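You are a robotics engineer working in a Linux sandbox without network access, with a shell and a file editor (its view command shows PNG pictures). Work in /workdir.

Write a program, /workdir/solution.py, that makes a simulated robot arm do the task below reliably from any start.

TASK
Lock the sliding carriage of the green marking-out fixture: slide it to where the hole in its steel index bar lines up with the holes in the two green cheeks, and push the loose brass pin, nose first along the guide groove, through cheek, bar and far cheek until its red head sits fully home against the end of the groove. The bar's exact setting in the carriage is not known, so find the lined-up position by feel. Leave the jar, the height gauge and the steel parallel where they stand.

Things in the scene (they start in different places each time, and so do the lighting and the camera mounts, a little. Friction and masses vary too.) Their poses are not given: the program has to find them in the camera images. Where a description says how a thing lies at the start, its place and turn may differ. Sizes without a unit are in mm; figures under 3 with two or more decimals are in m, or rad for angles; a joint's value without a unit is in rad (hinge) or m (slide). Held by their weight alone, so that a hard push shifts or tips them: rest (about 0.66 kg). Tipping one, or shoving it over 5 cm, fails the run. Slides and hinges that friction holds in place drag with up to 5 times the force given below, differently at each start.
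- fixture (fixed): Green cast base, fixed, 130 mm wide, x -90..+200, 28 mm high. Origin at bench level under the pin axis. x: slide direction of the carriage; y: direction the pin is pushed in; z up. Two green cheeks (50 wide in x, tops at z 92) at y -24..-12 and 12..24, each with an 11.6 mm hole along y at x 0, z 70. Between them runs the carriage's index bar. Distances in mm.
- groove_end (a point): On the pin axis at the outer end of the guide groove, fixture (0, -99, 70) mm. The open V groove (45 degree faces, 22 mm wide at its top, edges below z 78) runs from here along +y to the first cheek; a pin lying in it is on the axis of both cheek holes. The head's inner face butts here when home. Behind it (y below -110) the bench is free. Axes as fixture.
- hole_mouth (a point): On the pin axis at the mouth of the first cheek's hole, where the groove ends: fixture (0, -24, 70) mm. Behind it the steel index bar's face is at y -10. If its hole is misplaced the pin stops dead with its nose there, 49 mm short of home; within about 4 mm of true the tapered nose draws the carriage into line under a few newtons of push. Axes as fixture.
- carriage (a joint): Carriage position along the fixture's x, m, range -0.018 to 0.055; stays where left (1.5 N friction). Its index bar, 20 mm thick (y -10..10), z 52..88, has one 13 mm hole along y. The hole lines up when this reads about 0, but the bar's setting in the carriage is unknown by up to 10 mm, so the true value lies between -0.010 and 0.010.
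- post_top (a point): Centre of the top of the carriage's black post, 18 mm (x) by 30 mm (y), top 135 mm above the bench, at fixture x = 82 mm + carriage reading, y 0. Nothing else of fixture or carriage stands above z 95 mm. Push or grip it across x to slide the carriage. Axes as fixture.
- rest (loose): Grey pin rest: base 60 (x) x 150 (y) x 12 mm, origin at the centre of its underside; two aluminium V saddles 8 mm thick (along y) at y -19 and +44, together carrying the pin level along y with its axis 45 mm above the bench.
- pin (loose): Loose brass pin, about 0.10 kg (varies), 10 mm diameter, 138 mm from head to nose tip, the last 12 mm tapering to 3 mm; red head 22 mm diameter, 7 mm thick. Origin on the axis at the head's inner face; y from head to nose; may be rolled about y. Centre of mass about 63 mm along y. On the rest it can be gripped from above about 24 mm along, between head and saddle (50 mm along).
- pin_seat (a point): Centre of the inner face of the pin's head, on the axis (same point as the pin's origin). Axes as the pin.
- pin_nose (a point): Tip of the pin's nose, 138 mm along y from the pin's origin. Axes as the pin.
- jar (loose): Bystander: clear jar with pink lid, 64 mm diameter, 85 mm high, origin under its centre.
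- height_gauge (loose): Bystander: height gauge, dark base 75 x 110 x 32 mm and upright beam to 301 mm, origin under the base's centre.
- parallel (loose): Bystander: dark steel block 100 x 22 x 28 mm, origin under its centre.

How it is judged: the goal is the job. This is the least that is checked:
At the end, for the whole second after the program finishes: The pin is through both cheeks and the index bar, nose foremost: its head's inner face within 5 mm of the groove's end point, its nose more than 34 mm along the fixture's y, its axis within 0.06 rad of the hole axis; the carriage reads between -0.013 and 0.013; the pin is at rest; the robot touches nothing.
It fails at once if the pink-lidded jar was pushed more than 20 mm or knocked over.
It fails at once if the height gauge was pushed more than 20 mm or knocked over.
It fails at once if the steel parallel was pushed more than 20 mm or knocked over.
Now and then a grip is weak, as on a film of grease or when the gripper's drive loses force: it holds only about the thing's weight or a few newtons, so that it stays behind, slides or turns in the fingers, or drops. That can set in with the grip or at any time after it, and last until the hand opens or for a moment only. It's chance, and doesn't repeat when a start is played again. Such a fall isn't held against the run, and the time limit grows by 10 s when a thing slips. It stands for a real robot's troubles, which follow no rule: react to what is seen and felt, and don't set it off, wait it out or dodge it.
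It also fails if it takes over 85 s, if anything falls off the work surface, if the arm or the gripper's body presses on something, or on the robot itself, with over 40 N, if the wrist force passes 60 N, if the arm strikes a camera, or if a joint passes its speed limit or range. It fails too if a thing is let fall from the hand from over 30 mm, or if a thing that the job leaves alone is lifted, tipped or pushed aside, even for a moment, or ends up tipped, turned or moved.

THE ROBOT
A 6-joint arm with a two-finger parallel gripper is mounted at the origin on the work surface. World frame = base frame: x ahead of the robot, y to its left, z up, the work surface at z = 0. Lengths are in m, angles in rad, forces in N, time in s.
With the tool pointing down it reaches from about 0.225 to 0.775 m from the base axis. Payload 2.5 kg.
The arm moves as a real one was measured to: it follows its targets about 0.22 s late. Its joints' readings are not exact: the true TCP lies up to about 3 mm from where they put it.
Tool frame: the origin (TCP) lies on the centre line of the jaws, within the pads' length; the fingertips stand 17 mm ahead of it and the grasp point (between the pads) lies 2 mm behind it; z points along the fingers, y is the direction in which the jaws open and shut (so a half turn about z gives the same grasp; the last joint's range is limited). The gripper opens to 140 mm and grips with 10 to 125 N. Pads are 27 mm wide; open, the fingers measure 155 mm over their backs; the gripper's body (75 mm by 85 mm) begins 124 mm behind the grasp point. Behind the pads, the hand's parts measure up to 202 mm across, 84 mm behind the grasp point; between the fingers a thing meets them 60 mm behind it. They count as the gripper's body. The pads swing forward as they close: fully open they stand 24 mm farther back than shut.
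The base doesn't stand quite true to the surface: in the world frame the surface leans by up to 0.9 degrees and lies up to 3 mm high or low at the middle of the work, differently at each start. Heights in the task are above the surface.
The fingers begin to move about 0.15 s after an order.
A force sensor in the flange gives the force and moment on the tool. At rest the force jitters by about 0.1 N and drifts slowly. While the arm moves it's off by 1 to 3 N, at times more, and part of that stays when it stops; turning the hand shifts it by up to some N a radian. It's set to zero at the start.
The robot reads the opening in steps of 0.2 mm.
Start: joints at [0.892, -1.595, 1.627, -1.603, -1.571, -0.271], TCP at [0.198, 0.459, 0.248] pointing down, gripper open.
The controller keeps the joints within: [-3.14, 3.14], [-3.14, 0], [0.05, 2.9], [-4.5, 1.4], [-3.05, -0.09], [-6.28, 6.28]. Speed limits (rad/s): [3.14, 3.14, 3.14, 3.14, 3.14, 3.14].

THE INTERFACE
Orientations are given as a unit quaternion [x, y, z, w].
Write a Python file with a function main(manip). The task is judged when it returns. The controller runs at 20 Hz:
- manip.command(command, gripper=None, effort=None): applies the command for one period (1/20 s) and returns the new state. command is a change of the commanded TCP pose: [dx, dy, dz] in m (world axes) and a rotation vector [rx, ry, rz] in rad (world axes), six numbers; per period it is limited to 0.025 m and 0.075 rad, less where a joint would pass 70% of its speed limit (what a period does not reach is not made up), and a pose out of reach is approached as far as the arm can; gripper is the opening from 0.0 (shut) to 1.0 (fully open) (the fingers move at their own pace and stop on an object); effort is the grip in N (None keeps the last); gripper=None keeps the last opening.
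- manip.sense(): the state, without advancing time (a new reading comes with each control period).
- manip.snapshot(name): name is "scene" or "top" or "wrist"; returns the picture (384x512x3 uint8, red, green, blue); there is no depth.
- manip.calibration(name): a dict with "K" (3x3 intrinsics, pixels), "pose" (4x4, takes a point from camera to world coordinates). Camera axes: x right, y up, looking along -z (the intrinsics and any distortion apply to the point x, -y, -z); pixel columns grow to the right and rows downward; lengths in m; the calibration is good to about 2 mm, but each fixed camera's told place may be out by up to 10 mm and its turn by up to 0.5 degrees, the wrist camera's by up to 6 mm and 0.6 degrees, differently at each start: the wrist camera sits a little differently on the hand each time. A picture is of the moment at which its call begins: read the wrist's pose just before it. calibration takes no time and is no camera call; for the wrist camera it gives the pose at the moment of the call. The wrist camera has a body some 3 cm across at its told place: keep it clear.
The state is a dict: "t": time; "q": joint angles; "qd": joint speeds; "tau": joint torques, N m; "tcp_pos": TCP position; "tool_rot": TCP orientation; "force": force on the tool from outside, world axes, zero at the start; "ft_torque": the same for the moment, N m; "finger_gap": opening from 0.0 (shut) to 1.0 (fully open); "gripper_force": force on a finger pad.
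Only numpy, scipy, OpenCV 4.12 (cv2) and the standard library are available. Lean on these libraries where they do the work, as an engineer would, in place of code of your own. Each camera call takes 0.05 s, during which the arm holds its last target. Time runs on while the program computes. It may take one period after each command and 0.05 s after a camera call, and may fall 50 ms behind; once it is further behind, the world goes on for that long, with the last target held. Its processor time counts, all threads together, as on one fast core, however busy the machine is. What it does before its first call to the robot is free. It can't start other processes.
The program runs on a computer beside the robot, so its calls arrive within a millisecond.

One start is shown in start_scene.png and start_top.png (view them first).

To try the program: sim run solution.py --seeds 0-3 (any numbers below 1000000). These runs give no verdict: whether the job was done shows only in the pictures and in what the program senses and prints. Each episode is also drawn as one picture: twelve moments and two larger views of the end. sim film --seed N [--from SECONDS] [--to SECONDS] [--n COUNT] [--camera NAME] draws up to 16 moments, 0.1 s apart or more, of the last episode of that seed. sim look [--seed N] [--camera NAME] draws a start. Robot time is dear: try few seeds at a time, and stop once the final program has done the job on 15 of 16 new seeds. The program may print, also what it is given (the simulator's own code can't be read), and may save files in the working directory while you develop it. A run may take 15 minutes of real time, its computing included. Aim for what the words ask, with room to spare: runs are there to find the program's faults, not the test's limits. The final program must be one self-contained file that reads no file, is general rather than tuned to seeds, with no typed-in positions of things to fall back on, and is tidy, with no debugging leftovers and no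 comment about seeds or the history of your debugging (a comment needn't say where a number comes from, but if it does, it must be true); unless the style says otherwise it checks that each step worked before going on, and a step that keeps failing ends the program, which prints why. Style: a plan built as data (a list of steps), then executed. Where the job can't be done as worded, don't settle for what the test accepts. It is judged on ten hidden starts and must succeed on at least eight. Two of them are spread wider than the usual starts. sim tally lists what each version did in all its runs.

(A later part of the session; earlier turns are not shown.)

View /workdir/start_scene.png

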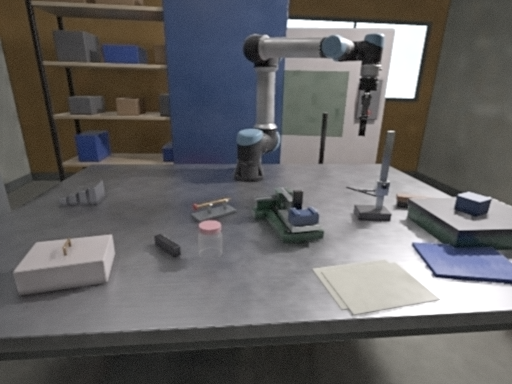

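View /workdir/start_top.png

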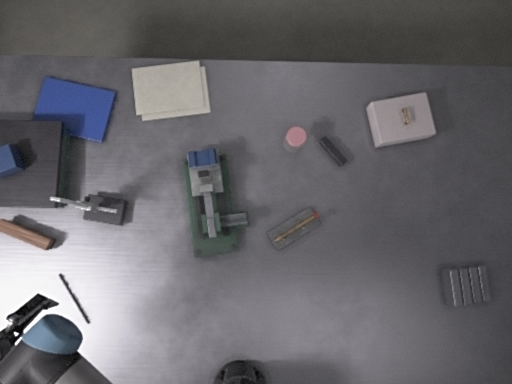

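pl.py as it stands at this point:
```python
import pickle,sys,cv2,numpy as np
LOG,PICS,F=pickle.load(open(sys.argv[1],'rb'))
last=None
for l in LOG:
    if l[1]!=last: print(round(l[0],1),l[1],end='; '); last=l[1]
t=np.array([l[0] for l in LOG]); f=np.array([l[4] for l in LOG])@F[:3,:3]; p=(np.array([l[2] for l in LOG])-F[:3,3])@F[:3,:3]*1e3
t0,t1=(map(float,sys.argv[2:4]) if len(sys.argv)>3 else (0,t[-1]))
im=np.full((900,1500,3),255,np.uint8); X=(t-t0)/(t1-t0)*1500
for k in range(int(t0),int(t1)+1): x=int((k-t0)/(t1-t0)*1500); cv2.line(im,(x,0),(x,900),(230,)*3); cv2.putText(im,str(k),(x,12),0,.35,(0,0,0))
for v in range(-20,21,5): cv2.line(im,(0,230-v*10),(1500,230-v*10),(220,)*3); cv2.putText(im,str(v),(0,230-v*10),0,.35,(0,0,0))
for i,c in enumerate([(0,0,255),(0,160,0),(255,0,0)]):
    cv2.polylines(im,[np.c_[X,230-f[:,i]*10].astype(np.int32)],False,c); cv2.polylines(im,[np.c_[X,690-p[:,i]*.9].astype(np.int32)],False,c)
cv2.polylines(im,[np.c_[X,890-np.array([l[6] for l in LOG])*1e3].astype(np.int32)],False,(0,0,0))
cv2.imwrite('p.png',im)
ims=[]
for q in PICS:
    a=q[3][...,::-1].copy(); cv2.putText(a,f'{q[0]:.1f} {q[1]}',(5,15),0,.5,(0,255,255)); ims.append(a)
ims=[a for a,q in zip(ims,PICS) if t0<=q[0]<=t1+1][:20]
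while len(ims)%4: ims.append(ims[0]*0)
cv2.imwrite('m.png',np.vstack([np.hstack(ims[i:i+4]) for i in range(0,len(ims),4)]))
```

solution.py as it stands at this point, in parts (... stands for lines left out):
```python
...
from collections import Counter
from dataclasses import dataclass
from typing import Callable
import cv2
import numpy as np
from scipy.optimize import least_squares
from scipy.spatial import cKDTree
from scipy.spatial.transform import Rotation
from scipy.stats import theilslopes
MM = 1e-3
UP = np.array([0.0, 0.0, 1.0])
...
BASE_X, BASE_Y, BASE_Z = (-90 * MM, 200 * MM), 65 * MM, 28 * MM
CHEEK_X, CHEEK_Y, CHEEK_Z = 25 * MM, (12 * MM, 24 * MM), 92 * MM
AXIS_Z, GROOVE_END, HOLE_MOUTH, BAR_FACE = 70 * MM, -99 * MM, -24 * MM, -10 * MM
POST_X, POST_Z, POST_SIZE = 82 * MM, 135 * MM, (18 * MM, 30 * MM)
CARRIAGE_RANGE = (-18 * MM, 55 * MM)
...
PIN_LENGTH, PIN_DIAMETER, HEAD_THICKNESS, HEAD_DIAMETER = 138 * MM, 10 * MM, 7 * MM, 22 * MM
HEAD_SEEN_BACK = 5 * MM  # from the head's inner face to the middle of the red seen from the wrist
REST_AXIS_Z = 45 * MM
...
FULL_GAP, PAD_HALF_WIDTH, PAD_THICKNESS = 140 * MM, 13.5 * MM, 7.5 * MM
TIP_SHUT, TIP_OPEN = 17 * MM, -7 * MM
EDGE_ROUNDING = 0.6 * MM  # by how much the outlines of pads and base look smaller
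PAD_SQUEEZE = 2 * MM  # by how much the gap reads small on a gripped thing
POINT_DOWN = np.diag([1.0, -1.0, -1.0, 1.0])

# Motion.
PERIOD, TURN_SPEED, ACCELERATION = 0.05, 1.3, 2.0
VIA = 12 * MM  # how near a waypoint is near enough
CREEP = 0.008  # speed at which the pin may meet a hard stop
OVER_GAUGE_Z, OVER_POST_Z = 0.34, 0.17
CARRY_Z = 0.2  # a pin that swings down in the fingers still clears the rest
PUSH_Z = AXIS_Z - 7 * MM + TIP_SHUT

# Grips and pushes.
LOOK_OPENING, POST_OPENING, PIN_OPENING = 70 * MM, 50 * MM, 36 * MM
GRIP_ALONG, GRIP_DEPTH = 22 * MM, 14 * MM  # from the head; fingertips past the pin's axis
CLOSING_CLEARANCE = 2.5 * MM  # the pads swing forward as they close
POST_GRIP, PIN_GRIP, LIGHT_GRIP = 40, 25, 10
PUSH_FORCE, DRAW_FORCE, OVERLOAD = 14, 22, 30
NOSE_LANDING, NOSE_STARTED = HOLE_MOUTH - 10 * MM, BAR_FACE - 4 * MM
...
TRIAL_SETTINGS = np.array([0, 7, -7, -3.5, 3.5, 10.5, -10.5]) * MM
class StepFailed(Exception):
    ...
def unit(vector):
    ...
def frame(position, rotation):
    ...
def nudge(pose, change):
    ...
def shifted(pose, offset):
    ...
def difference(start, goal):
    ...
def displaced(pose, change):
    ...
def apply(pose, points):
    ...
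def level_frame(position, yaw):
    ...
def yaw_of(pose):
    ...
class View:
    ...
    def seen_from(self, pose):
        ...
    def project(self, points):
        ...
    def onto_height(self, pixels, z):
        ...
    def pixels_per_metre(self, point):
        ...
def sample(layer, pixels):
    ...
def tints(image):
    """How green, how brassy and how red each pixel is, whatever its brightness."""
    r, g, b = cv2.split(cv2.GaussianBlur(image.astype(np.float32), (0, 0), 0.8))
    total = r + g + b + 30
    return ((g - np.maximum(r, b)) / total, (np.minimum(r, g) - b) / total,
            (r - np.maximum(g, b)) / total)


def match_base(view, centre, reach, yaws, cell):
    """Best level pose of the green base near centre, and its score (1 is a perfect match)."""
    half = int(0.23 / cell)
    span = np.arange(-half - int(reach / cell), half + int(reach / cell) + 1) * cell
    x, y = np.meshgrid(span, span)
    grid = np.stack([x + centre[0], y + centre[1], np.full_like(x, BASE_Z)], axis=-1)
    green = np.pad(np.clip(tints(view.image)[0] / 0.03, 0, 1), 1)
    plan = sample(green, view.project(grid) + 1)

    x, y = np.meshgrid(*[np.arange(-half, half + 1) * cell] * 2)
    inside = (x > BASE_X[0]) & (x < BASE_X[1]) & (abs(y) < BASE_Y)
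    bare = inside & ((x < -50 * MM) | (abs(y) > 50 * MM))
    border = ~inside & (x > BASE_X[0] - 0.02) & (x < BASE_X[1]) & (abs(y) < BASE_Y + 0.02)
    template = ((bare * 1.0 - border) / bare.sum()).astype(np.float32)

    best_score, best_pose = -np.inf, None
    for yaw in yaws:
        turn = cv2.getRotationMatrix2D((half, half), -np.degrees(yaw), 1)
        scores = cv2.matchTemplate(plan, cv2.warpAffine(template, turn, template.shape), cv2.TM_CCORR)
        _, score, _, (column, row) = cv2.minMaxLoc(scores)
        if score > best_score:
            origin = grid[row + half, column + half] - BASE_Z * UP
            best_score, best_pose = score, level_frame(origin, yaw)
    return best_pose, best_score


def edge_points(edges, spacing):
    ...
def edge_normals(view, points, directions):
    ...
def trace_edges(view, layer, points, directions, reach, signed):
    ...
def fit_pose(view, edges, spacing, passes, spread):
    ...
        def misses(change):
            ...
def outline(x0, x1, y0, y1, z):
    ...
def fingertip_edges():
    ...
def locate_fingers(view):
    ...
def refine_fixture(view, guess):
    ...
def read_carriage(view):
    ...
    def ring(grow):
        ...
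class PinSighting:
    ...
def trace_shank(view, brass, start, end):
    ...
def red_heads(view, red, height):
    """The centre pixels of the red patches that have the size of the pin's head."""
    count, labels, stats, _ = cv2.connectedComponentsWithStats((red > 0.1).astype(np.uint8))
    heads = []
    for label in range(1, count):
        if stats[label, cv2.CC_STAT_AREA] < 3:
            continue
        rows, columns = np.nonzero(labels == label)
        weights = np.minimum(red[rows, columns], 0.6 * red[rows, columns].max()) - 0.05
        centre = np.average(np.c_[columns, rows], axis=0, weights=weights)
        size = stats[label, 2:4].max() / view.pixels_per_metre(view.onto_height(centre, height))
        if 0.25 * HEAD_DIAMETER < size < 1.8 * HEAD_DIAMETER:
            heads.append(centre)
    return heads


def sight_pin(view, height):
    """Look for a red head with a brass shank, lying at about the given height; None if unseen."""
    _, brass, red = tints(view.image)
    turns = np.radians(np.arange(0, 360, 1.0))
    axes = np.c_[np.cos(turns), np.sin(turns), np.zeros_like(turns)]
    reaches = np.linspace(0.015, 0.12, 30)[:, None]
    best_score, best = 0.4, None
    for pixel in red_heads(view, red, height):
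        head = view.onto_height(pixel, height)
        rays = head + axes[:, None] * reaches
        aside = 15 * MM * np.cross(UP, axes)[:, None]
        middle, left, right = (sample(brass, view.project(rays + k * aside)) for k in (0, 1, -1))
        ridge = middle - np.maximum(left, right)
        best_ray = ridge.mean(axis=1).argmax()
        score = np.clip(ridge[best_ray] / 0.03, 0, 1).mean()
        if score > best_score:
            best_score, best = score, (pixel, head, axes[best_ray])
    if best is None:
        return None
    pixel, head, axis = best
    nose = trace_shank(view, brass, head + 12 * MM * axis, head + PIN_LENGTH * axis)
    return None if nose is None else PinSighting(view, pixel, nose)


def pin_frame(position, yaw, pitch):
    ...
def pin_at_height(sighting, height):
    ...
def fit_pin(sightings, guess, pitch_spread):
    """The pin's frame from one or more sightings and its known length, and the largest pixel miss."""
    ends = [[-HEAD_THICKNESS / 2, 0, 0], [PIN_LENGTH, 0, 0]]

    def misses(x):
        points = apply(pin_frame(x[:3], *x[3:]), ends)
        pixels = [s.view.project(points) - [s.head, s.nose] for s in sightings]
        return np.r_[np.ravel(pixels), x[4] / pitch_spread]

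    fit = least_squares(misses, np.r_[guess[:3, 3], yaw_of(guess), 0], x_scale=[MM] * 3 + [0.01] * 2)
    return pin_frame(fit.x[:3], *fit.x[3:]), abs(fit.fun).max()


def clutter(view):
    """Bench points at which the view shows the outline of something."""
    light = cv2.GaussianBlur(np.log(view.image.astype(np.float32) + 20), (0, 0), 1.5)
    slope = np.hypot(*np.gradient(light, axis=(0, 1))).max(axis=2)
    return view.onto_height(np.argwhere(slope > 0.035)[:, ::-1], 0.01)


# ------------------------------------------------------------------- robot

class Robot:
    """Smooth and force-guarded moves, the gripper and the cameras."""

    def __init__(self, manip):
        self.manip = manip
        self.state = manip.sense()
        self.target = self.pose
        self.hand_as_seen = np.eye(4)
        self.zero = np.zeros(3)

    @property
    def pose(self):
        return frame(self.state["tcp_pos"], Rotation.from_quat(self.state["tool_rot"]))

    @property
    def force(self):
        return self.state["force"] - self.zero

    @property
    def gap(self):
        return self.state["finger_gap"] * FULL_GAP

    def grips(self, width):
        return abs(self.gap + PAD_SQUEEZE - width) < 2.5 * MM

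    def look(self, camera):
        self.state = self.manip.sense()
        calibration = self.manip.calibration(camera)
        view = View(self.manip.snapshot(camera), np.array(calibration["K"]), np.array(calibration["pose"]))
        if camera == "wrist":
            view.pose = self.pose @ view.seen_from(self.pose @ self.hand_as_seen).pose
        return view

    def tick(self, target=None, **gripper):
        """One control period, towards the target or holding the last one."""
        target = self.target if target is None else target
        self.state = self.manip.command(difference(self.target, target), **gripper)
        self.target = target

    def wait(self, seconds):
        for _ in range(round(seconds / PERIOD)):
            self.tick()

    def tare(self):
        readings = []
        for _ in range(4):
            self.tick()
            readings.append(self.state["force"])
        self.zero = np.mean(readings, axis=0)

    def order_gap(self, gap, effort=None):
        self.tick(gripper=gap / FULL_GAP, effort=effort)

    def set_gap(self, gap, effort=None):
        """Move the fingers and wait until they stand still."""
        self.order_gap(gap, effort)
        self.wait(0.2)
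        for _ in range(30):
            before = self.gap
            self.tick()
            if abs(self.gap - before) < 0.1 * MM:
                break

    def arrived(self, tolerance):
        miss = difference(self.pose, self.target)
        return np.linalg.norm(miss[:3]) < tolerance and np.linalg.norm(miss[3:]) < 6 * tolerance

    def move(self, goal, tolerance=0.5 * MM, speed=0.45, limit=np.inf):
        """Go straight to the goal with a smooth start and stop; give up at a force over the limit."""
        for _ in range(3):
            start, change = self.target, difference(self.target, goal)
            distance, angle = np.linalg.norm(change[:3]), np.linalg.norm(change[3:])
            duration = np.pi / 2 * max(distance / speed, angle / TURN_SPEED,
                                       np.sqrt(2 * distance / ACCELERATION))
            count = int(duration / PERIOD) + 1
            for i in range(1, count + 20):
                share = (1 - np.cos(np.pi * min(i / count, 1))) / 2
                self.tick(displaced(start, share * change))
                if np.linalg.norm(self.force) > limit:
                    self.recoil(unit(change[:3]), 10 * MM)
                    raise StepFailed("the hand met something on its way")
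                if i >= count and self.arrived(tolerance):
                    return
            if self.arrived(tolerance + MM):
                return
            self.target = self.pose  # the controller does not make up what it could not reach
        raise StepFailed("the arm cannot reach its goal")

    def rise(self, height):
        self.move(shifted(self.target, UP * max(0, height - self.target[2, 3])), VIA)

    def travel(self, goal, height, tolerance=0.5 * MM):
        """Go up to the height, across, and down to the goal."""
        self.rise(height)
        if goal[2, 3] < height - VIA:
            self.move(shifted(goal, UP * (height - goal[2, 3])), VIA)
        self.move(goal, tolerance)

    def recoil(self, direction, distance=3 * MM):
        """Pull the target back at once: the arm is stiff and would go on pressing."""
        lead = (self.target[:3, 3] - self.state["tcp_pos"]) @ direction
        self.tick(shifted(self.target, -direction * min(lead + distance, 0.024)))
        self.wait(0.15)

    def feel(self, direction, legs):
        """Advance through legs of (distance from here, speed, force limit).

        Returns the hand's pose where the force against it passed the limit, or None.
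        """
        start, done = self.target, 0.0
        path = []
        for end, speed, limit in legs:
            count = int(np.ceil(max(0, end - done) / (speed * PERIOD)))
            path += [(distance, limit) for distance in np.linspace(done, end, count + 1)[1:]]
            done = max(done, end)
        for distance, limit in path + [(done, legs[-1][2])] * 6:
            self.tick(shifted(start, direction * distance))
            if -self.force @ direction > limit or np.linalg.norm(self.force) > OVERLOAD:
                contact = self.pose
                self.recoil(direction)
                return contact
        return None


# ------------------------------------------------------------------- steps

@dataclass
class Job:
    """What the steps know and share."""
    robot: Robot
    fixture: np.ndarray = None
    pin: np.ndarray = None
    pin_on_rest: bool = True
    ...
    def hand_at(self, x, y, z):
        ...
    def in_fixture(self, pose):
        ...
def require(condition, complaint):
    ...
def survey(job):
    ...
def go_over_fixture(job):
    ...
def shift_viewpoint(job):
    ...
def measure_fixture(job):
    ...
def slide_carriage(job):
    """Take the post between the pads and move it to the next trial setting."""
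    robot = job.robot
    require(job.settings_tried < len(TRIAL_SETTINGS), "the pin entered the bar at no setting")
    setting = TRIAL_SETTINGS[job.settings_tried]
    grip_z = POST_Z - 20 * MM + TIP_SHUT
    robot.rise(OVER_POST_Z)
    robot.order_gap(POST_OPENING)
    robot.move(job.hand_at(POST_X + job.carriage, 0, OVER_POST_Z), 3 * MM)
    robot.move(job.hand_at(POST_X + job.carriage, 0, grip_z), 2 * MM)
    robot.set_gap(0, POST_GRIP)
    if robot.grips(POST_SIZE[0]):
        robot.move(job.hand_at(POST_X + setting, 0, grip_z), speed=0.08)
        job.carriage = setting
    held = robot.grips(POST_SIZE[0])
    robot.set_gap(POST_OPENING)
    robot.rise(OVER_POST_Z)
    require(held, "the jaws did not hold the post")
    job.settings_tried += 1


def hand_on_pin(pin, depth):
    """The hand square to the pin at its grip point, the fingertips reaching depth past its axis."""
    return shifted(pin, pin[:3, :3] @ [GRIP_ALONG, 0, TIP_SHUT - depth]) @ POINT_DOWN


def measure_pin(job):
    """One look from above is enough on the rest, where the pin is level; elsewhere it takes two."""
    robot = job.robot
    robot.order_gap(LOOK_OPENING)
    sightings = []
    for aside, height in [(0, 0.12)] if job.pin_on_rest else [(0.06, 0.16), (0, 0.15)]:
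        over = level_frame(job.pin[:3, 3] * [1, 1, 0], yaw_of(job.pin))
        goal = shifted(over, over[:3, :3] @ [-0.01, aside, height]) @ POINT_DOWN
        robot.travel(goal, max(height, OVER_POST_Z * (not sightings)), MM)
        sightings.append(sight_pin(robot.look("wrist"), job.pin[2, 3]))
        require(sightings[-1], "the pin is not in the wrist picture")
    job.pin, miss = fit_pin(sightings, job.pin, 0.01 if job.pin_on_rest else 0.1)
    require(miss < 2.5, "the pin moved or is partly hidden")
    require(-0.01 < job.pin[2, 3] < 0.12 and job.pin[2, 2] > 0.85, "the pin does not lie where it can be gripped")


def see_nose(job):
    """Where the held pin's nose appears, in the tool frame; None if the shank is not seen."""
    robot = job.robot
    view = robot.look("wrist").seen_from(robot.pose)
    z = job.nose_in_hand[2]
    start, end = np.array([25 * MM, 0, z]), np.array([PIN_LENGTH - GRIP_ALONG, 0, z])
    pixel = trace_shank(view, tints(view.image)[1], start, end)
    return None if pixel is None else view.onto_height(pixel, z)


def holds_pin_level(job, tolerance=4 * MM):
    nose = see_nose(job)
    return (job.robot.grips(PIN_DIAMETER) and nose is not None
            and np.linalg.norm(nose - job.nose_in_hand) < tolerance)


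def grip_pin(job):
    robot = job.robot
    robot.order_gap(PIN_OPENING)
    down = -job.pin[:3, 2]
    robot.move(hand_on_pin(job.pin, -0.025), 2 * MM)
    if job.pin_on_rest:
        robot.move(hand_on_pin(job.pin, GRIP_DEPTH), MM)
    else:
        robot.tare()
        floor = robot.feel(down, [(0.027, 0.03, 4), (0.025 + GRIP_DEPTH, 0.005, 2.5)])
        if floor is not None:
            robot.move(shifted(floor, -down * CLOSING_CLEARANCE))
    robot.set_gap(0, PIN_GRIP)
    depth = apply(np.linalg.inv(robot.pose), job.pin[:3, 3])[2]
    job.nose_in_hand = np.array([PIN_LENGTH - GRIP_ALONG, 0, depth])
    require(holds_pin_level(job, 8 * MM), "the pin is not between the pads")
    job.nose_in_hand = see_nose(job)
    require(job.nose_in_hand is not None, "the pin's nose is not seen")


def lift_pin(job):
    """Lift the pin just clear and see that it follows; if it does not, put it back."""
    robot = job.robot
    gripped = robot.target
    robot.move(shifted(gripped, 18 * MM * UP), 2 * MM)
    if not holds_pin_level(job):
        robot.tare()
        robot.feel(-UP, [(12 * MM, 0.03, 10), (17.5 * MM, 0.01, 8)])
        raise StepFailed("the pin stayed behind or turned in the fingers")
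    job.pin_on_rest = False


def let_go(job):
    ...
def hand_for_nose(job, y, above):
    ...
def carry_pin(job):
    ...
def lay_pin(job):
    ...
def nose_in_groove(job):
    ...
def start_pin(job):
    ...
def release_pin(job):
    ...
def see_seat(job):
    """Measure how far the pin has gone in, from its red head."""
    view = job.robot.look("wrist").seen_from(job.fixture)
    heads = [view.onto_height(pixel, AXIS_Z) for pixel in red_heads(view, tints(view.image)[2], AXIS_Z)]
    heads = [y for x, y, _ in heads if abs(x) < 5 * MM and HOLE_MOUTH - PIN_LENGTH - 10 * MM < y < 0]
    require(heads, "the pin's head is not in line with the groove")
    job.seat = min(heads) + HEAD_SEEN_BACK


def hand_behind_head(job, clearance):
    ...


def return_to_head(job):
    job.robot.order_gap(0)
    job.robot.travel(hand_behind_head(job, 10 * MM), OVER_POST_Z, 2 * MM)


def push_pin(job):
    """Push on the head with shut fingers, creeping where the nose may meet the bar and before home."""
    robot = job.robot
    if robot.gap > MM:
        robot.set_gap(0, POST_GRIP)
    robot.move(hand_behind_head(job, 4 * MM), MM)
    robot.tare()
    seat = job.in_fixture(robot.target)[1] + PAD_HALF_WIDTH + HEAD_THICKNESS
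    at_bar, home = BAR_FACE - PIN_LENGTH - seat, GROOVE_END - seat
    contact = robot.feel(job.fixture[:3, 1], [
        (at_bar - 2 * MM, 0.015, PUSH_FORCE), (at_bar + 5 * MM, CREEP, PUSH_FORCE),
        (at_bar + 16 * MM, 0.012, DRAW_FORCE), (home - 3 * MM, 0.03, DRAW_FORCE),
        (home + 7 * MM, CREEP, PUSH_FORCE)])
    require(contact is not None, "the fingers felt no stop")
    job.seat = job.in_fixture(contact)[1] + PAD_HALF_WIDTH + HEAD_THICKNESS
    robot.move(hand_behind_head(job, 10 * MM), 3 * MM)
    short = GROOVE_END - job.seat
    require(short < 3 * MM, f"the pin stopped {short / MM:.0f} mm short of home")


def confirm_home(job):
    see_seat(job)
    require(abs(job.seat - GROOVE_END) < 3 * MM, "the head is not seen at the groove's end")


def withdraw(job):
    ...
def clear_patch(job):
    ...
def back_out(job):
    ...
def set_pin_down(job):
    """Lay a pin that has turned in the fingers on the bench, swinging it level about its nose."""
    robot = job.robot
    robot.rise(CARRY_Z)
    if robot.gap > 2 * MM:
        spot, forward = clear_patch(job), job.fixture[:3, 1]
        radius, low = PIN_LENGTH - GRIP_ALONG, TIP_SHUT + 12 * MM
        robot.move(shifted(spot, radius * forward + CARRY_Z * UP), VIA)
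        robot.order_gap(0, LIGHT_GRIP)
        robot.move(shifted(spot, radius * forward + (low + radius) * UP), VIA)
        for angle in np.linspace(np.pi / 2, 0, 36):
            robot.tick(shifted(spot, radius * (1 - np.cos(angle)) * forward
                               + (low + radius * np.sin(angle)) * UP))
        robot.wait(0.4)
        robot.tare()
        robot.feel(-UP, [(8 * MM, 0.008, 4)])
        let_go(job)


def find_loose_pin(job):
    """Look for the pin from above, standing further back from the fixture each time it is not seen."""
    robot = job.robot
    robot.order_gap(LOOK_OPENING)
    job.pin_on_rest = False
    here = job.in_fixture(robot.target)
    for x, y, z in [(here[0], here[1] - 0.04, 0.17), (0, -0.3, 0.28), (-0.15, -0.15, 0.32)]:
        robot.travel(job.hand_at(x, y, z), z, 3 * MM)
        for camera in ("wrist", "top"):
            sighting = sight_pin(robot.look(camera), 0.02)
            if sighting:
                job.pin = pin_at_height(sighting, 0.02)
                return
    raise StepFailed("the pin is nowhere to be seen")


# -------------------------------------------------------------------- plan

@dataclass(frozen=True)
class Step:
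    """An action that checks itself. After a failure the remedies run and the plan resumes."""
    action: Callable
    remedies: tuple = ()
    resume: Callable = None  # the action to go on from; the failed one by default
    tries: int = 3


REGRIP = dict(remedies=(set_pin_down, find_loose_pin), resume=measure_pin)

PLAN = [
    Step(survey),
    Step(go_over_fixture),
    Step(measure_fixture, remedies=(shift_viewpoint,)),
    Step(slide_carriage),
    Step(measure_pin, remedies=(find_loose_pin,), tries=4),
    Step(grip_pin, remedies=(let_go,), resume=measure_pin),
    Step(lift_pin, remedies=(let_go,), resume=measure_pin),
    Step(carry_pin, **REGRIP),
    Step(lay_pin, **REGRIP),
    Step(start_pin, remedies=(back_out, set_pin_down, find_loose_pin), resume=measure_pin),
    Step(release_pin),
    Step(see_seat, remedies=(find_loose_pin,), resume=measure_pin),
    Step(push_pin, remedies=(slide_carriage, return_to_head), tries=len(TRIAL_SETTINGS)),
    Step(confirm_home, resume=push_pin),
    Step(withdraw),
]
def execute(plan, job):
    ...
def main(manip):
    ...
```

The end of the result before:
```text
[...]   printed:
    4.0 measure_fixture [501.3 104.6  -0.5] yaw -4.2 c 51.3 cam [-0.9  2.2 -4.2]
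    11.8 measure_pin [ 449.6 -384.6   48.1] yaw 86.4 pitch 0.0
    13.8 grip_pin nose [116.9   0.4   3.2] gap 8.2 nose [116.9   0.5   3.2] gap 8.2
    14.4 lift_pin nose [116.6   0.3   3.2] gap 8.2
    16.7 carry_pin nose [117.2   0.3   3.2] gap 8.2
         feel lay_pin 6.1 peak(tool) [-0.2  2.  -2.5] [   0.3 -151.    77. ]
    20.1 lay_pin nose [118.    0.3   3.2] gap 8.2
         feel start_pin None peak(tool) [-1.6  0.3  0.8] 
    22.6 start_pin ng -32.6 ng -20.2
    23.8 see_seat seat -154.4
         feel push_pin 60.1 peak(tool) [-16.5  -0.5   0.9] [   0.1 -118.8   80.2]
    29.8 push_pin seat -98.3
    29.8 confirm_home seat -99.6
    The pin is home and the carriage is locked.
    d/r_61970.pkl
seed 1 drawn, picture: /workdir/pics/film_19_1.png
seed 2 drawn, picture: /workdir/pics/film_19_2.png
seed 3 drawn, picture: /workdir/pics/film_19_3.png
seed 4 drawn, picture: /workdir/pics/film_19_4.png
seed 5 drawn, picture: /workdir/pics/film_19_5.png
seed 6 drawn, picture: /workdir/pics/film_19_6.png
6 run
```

```bash
cd /workdir; python3 - <<'E'
import pickle,cv2,numpy as np
from solution import *
o=[]
for k in (92981,48688,29386,27692,52869,61970):
    L,P,F=pickle.load(open(f'd/r_{k}.pkl','rb'))
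    q=[p for p in P if p[1]=='confirm_home'][0]; r=tints(q[3])[2]
    a=np.vstack([q[3][170:270,205:285,::-1],cv2.applyColorMap(np.clip(r*700,0,255).astype(np.uint8)[170:270,205:285],cv2.COLORMAP_JET)])
    o.append(cv2.resize(a,None,fx=3.5,fy=3.5))
cv2.imwrite('m.png',np.hstack(o))
E
python3 pl.py d/r_27692.pkl 11 31
```

```bash
cd /workdir; python3 - <<'E'
import pickle,cv2,numpy as np
from solution import *
o=[]
for k in (92981,48688,29386,27692,52869,61970):
    L,P,F=pickle.load(open(f'd/r_{k}.pkl','rb'))
    q=[p for p in P if p[1]=='confirm_home'][0]; r=tints(q[3])[2]
    a=np.vstack([q[3][170:270,205:285,::-1],cv2.applyColorMap(np.clip(r*700,0,255).astype(np.uint8)[170:270,205:285],cv2.COLORMAP_JET)])
    o.append(cv2.resize(a,None,fx=3.5,fy=3.5))
cv2.imwrite('m2.png',np.hstack(o))
E
```

View /workdir/m2.png

View /workdir/p.png

```text
0.1 go_over_fixture; 3.9 slide_carriage; 8.6 measure_pin; 11.3 grip_pin; 13.2 lift_pin; 13.8 carry_pin; 16.2 lay_pin; 19.2 start_pin; 21.7 release_pin; 22.9 push_pin; 28.6 withdraw;
```

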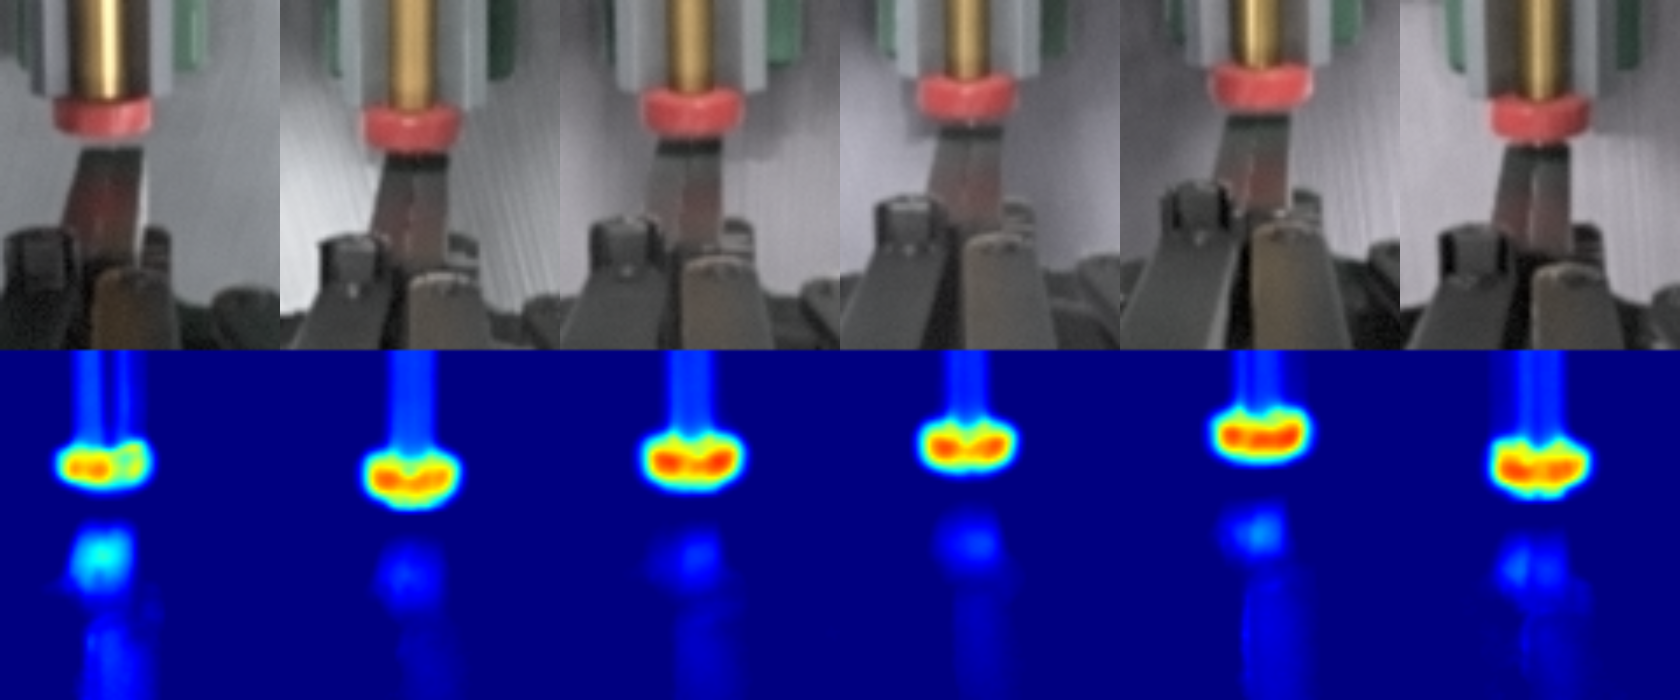

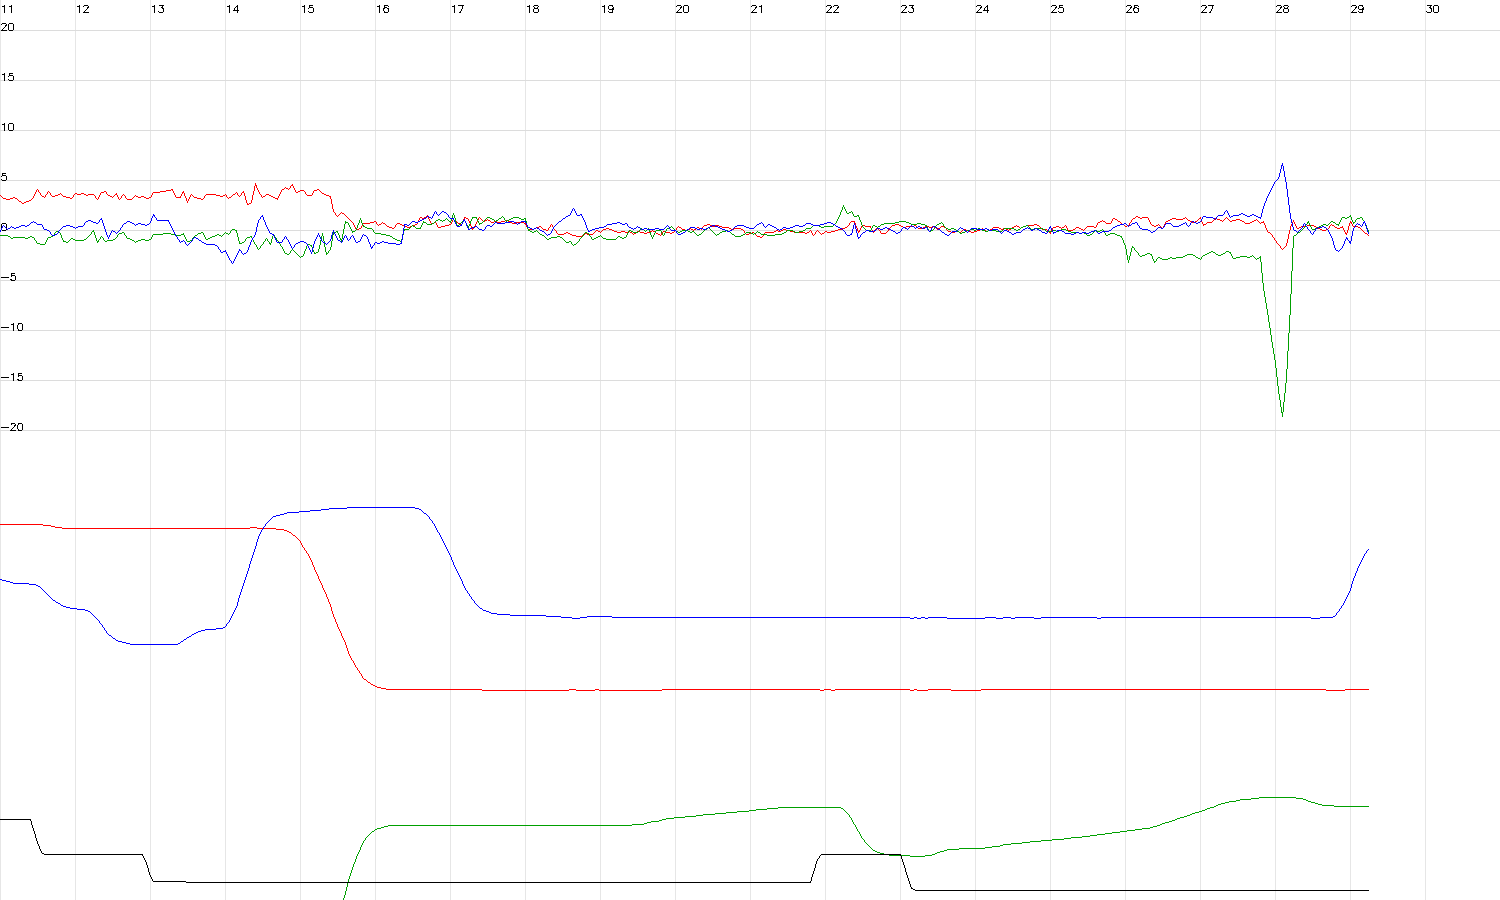

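```bash
cd /workdir; python3 - <<'E'
s=open('solution.py').read()
def rep(a,b):
    global s
    assert s.count(a)==1,(a,s.count(a)); s=s.replace(a,b)
def between(a,b,new):
    global s
    i=s.index(a); j=s.index(b,i); s=s[:i]+new+s[j:]
rep("(r - np.maximum(g, b)) / total)","(r - np.maximum(g, b) - np.maximum(g - b, 0) / 2) / total)")
rep('''that have the size of the pin's head."""''','''with the size of the pin's head, reddest first."""''')
rep('''            heads.append(centre)
    return heads''','''            heads.append((weights.sum(), centre))
    return [centre for _, centre in sorted(heads, key=lambda head: -head[0])]''')
rep("(red > 0.1)","(red > 0.08)")
rep("min(heads) + HEAD_SEEN_BACK","heads[0] + HEAD_SEEN_BACK")
rep("ends = [[-HEAD_THICKNESS / 2, 0, 0]","ends = [[-HEAD_SEEN_BACK, 0, 0]")
rep("score > best_score:\n            best_score, best = score, (pixel","score > best_score + 0.05:\n            best_score, best = score, (pixel")
rep("best_score, best = 0.4, None","best_score, best = 0.35, None")
s=s.replace("pin_on_rest","pin_undisturbed")
between("    robot.set_gap(0, POST_GRIP)\n    if robot.grips","    job.settings_tried += 1",'''    robot.set_gap(0, POST_GRIP)
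    try:
        require(robot.grips(POST_SIZE[0]), "the jaws missed the post")
        robot.tare()
        speed = 2 * max(abs(setting - job.carriage), 10 * MM)
        robot.move(job.hand_at(POST_X + setting, 0, grip_z), speed=speed, limit=OVERLOAD)
        require(robot.grips(POST_SIZE[0]), "the post pushed the jaws apart")
    finally:
        job.carriage = job.in_fixture(robot.pose)[0] - POST_X
        robot.set_gap(POST_OPENING)
        robot.rise(OVER_POST_Z)
''')
between("def measure_pin","def see_nose",'''def measure_pin(job):
    """One look is enough while the pin lies level on its rest; once it is disturbed it takes two."""
    robot = job.robot
    robot.order_gap(LOOK_OPENING)
    over = level_frame(job.pin[:3, 3] * [1, 1, 0], yaw_of(job.pin))
    sightings = []
    for aside, height in [(0, 0.12)] if job.pin_undisturbed else [(0.07, 0.16), (0, 0.16)]:
        robot.travel(shifted(over, over[:3, :3] @ [-0.01, aside, height]) @ POINT_DOWN, OVER_POST_Z, MM)
        sightings.append(sight_pin(robot.look("wrist"), job.pin[2, 3]))
        require(sightings[-1], "the pin is not in the wrist picture")
    pin, miss = fit_pin(sightings, job.pin, 0.01 if job.pin_undisturbed else 0.3)
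    require(miss < 2.5, "the pin moved or is partly hidden")
    require(-0.01 < pin[2, 3] < 0.12 and pin[2, 2] > 0.65, "the pin does not lie where it can be gripped")
    require(not job.pin_undisturbed or abs(pin[2, 3] - REST_AXIS_Z) < 0.015, "the pin is not on its rest")
    job.pin = pin


''')
between("def grip_pin","def lift_pin",'''def grip_pin(job):
    """Grip behind the first saddle; a disturbed pin may lie on the bench, so feel the way down."""
    robot = job.robot
    robot.order_gap(PIN_OPENING)
    robot.move(hand_on_pin(job.pin, -0.025), 2 * MM)
    if job.pin_undisturbed:
        robot.move(hand_on_pin(job.pin, GRIP_DEPTH), MM)
    else:
        robot.tare()
        down = -job.pin[:3, 2]
        floor = robot.feel(down, [(0.018, 0.02, 3), (0.025 + GRIP_DEPTH, FLOOR_CREEP, 2.5)])
        if floor is not None:
            robot.move(shifted(floor, -down * CLOSING_CLEARANCE))
    job.pin_undisturbed = False
    robot.set_gap(0, PIN_GRIP)
    depth = apply(np.linalg.inv(robot.pose) @ job.pin, [GRIP_ALONG, 0, 0])[2]
    job.nose_in_hand = np.array([PIN_LENGTH - GRIP_ALONG, 0, depth])
    nose = see_nose(job)
    require(robot.grips(PIN_DIAMETER) and nose is not None and np.linalg.norm(nose - job.nose_in_hand) < 8 * MM,
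            "the pin is not between the pads")
    job.nose_in_hand = nose


''')
rep('''fingers")
    job.pin_undisturbed = False
''','''fingers")
''')
rep("[(12 * MM, 0.03, 10), (17.5 * MM, 0.01, 8)]","[(10 * MM, 0.02, 8), (17 * MM, CREEP, 8)]")
rep("CREEP = 0.008  # speed at which the pin may meet a hard stop","CREEP, FLOOR_CREEP = 0.008, 0.005  # speeds at which the pin, or a fingertip, may meet a hard stop")
rep("[(8 * MM, 0.008, 4)]","[(7 * MM, FLOOR_CREEP, 4)]")
between("def push_pin","def confirm_home",'''def push_head(job, legs):
    """Push with shut fingers through legs of (seat's y, speed, force limit); True if the pin stopped."""
    robot = job.robot

    def seat_touching(pose):
        return job.in_fixture(pose)[1] + PAD_HALF_WIDTH + HEAD_THICKNESS

    start = seat_touching(robot.target)
    contact = robot.feel(job.fixture[:3, 1], [(y - start, speed, limit) for y, speed, limit in legs])
    job.seat = max(job.seat, seat_touching(robot.pose if contact is None else contact))
    if contact is not None:
        robot.move(hand_behind_head(job, 12 * MM), 3 * MM)
    return contact is not None


def probe_bar(job):
    """Push the nose past the index bar's face; a stop means that the hole is not there."""
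    robot = job.robot
    if robot.gap > MM:
        robot.set_gap(0, POST_GRIP)
    robot.move(hand_behind_head(job, 4 * MM), MM)
    robot.tare()
    at_bar = BAR_FACE - PIN_LENGTH
    stopped = push_head(job, [(at_bar - 2 * MM, 0.015, PUSH_FORCE), (at_bar + 9 * MM, CREEP, PUSH_FORCE)])
    require(not stopped or job.seat > at_bar + 5 * MM,
            f"the nose stopped on the bar with the carriage at {job.carriage / MM:.0f} mm")


def drive_home(job):
    """Let the taper draw the carriage into line, then push until the head butts on the groove."""
    taper_in = BAR_FACE - PIN_LENGTH + 16 * MM
    stopped = push_head(job, [(taper_in, 0.012, DRAW_FORCE), (GROOVE_END - 3 * MM, 0.025, DRAW_FORCE),
                              (GROOVE_END + 7 * MM, CREEP, PUSH_FORCE)])
    require(stopped, "the fingers felt no stop")
    short = GROOVE_END - job.seat
    require(short < 2 * MM, f"the pin stopped {short / MM:.0f} mm short of home")


''')
rep('''    Step(push_pin, remedies=(slide_carriage, return_to_head), tries=len(TRIAL_SETTINGS)),
    Step(confirm_home, resume=push_pin),''','''    Step(probe_bar, remedies=(slide_carriage, return_to_head), tries=len(TRIAL_SETTINGS)),
    Step(drive_home),
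    Step(confirm_home, resume=drive_home),''')
rep('''    require(job.settings_tried < len(TRIAL_SETTINGS), "the pin entered the bar at no setting")
''','')
open('solution.py','w').write(s)
E
sed -i "s/'see_seat','push_pin'/'see_seat','probe_bar','drive_home'/" hook.txt
for s in $(seq 100 135); do sim look --seed $s --camera top; done | tail -1
cat > a5.py <<'E'
import pickle,glob,cv2,numpy as np
from solution import *
L,P,F=pickle.load(open('d/r_26629.pkl','rb')); K,pose=P[0][4:6]
class Rb:
    def look(s,c): return s.v
    pose=np.eye(4)
o=[]
for i in list(range(1,13))+list(range(14,50)):
    im=cv2.imread(f'pics/look_{i}.png')[...,::-1].copy(); r=Rb(); r.v=View(im,K,pose); j=Job(r)
    try: survey(j)
    except StepFailed as e: print(i,e); continue
    a=im[...,::-1].copy(); Pt=lambda p:tuple(np.round(r.v.project(p)).astype(int))
    for p in r.v.project(j.obstacles).astype(int): cv2.circle(a,tuple(p),0,(255,255,0))
    r.pose=j.hand_at(0,-.15,.2)
    try: sp=clear_patch(j); cv2.line(a,Pt(sp[:3,3]),Pt(apply(sp,[.116,0,0])),(0,255,0),3)
    except StepFailed as e: print(i,e)
    cv2.line(a,Pt(j.pin[:3,3]),Pt(apply(j.pin,[.138,0,0])),(0,0,255),1); cv2.circle(a,Pt(j.pin[:3,3]),5,(0,0,255))
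    cv2.line(a,Pt(apply(j.fixture,[0,0,.07])),Pt(apply(j.fixture,[0,-.099,.07])),(0,255,255),2)
    o.append(a[60:340,110:470]); q=j.in_fixture(j.pin@level_frame([.138,0,0],0))
    print(i,(j.fixture[:2,3]*1e3).round(),round(np.degrees(yaw_of(j.fixture))),(q*1e3).round(),round(float(tints(im)[2][Pt(j.pin[:3,3])[::-1]]),2),end=' | ')
cv2.imwrite('m.png',np.vstack([np.hstack(o[i:i+6]) for i in range(0,len(o)//6*6,6)]))
E
python3 a5.py
```

View /workdir/m.png

```text
picture: /workdir/pics/look_49.png
1 [531.  41.] -16 [   8. -344.   45.] 0.1 | 2 [575. 173.] 16 [-164. -463.   45.] 0.12 | 3 [540.  67.] -16 [  52. -270.   45.] 0.08 | 4 [445.  88.] 0 [ -40. -309.   45.] 0.12 | 5 [486. 192.] -16 [ 119. -320.   45.] 0.12 | 6 [610.  94.] -8 [ -88. -425.   45.] 0.09 | 7 [508.  99.] -4 [ -32. -343.   45.] 0.1 | 8 [454. 174.] -12 [ 117. -446.   45.] 0.11 | 9 [483. 155.] 8 [-114. -400.   45.] 0.11 | 10 [440. 186.] 12 [ -27. -350.   45.] 0.09 | 11 [511.  53.] -12 [  23. -312.   45.] 0.11 | 12 [583.  67.] -16 [  -6. -398.   45.] 0.11 | 14 [571.  12.] -16 [  94. -283.   45.] 0.09 | 15 [630.  38.] 0 [-165. -274.   45.] 0.12 | 16 [569.  65.] -4 [ -56. -161.   45.] 0.09 | 17 [517. 115.] 12 [ -45. -359.   45.] 0.13 | 18 [495. 177.] -12 [ 152. -313.   45.] 0.12 | 19 [567. 167.] 0 [   2. -376.   45.] 0.12 | 20 [489. 137.] 0 [ 143. -465.   45.] 0.1 | 21 [460. 149.] 8 [ -83. -321.   45.] 0.09 | 22 [436.  42.] -8 [ 142. -269.   45.] 0.11 | 23 [480. 151.] -8 [ -53. -363.   45.] 0.13 | 24 [493.  62.] 0 [-110. -395.   45.] 0.12 | 25 [556.   1.] 4 [  30. -257.   45.] 0.12 | 26 [601. 103.] -16 [  47. -325.   45.] 0.11 | 27 [564. 155.] 4 [-118. -450.   45.] 0.13 | 28 [535. -54.] 4 [  38. -234.   45.] 0.1 | 29 [598.  74.] 12 [-171. -282.   45.] 0.1 | 30 [500.  85.] 16 [ -40. -240.   45.] 0.09 | 31 [451. 169.] -4 [ -25. -356.   45.] 0.11 | 32 [489. 180.] -8 [ 109. -418.   45.] 0.14 | 33 [444. 200.] -12 [  55. -454.   45.] 0.11 | 34 [513.   7.] 4 [ -60. -339.   45.] 0.14 | 35 [574.  12.] 4 [-110. -246.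   45.] 0.09 | 36 [525.  15.] -8 [  40. -302.   45.] 0.11 | 37 [602. 149.] -12 [  63. -286.   45.] 0.13 | 38 [460. 160.] 8 [  76. -342.   45.] 0.11 | 39 [625.  91.] -8 [  17. -247.   45.] 0.08 | 40 [517. 231.] 16 [ -82. -478.   45.] 0.09 | 41 [560.  18.] 12 [-158. -163.   45.] 0.08 | 42 [560.  33.] -4 [ 113. -288.   45.] 0.11 | 43 [450.  68.] 16 [ -31. -364.   45.] 0.12 | 44 [494. 114.] -4 [ 109. -382.   45.] 0.08 | 45 [594. -20.] -12 [-136. -219.   45.] 0.12 | 46 [485. 172.] 16 [-113. -380.   45.] 0.09 | 47 [482.  51.] 4 [ -46. -316.   45.] 0.11 | 48 [505. 178.] 8 [  51. -487.   45.] 0.13 | 49 [443. 107.] 16 [  20. -259.   45.] 0.1 |
```

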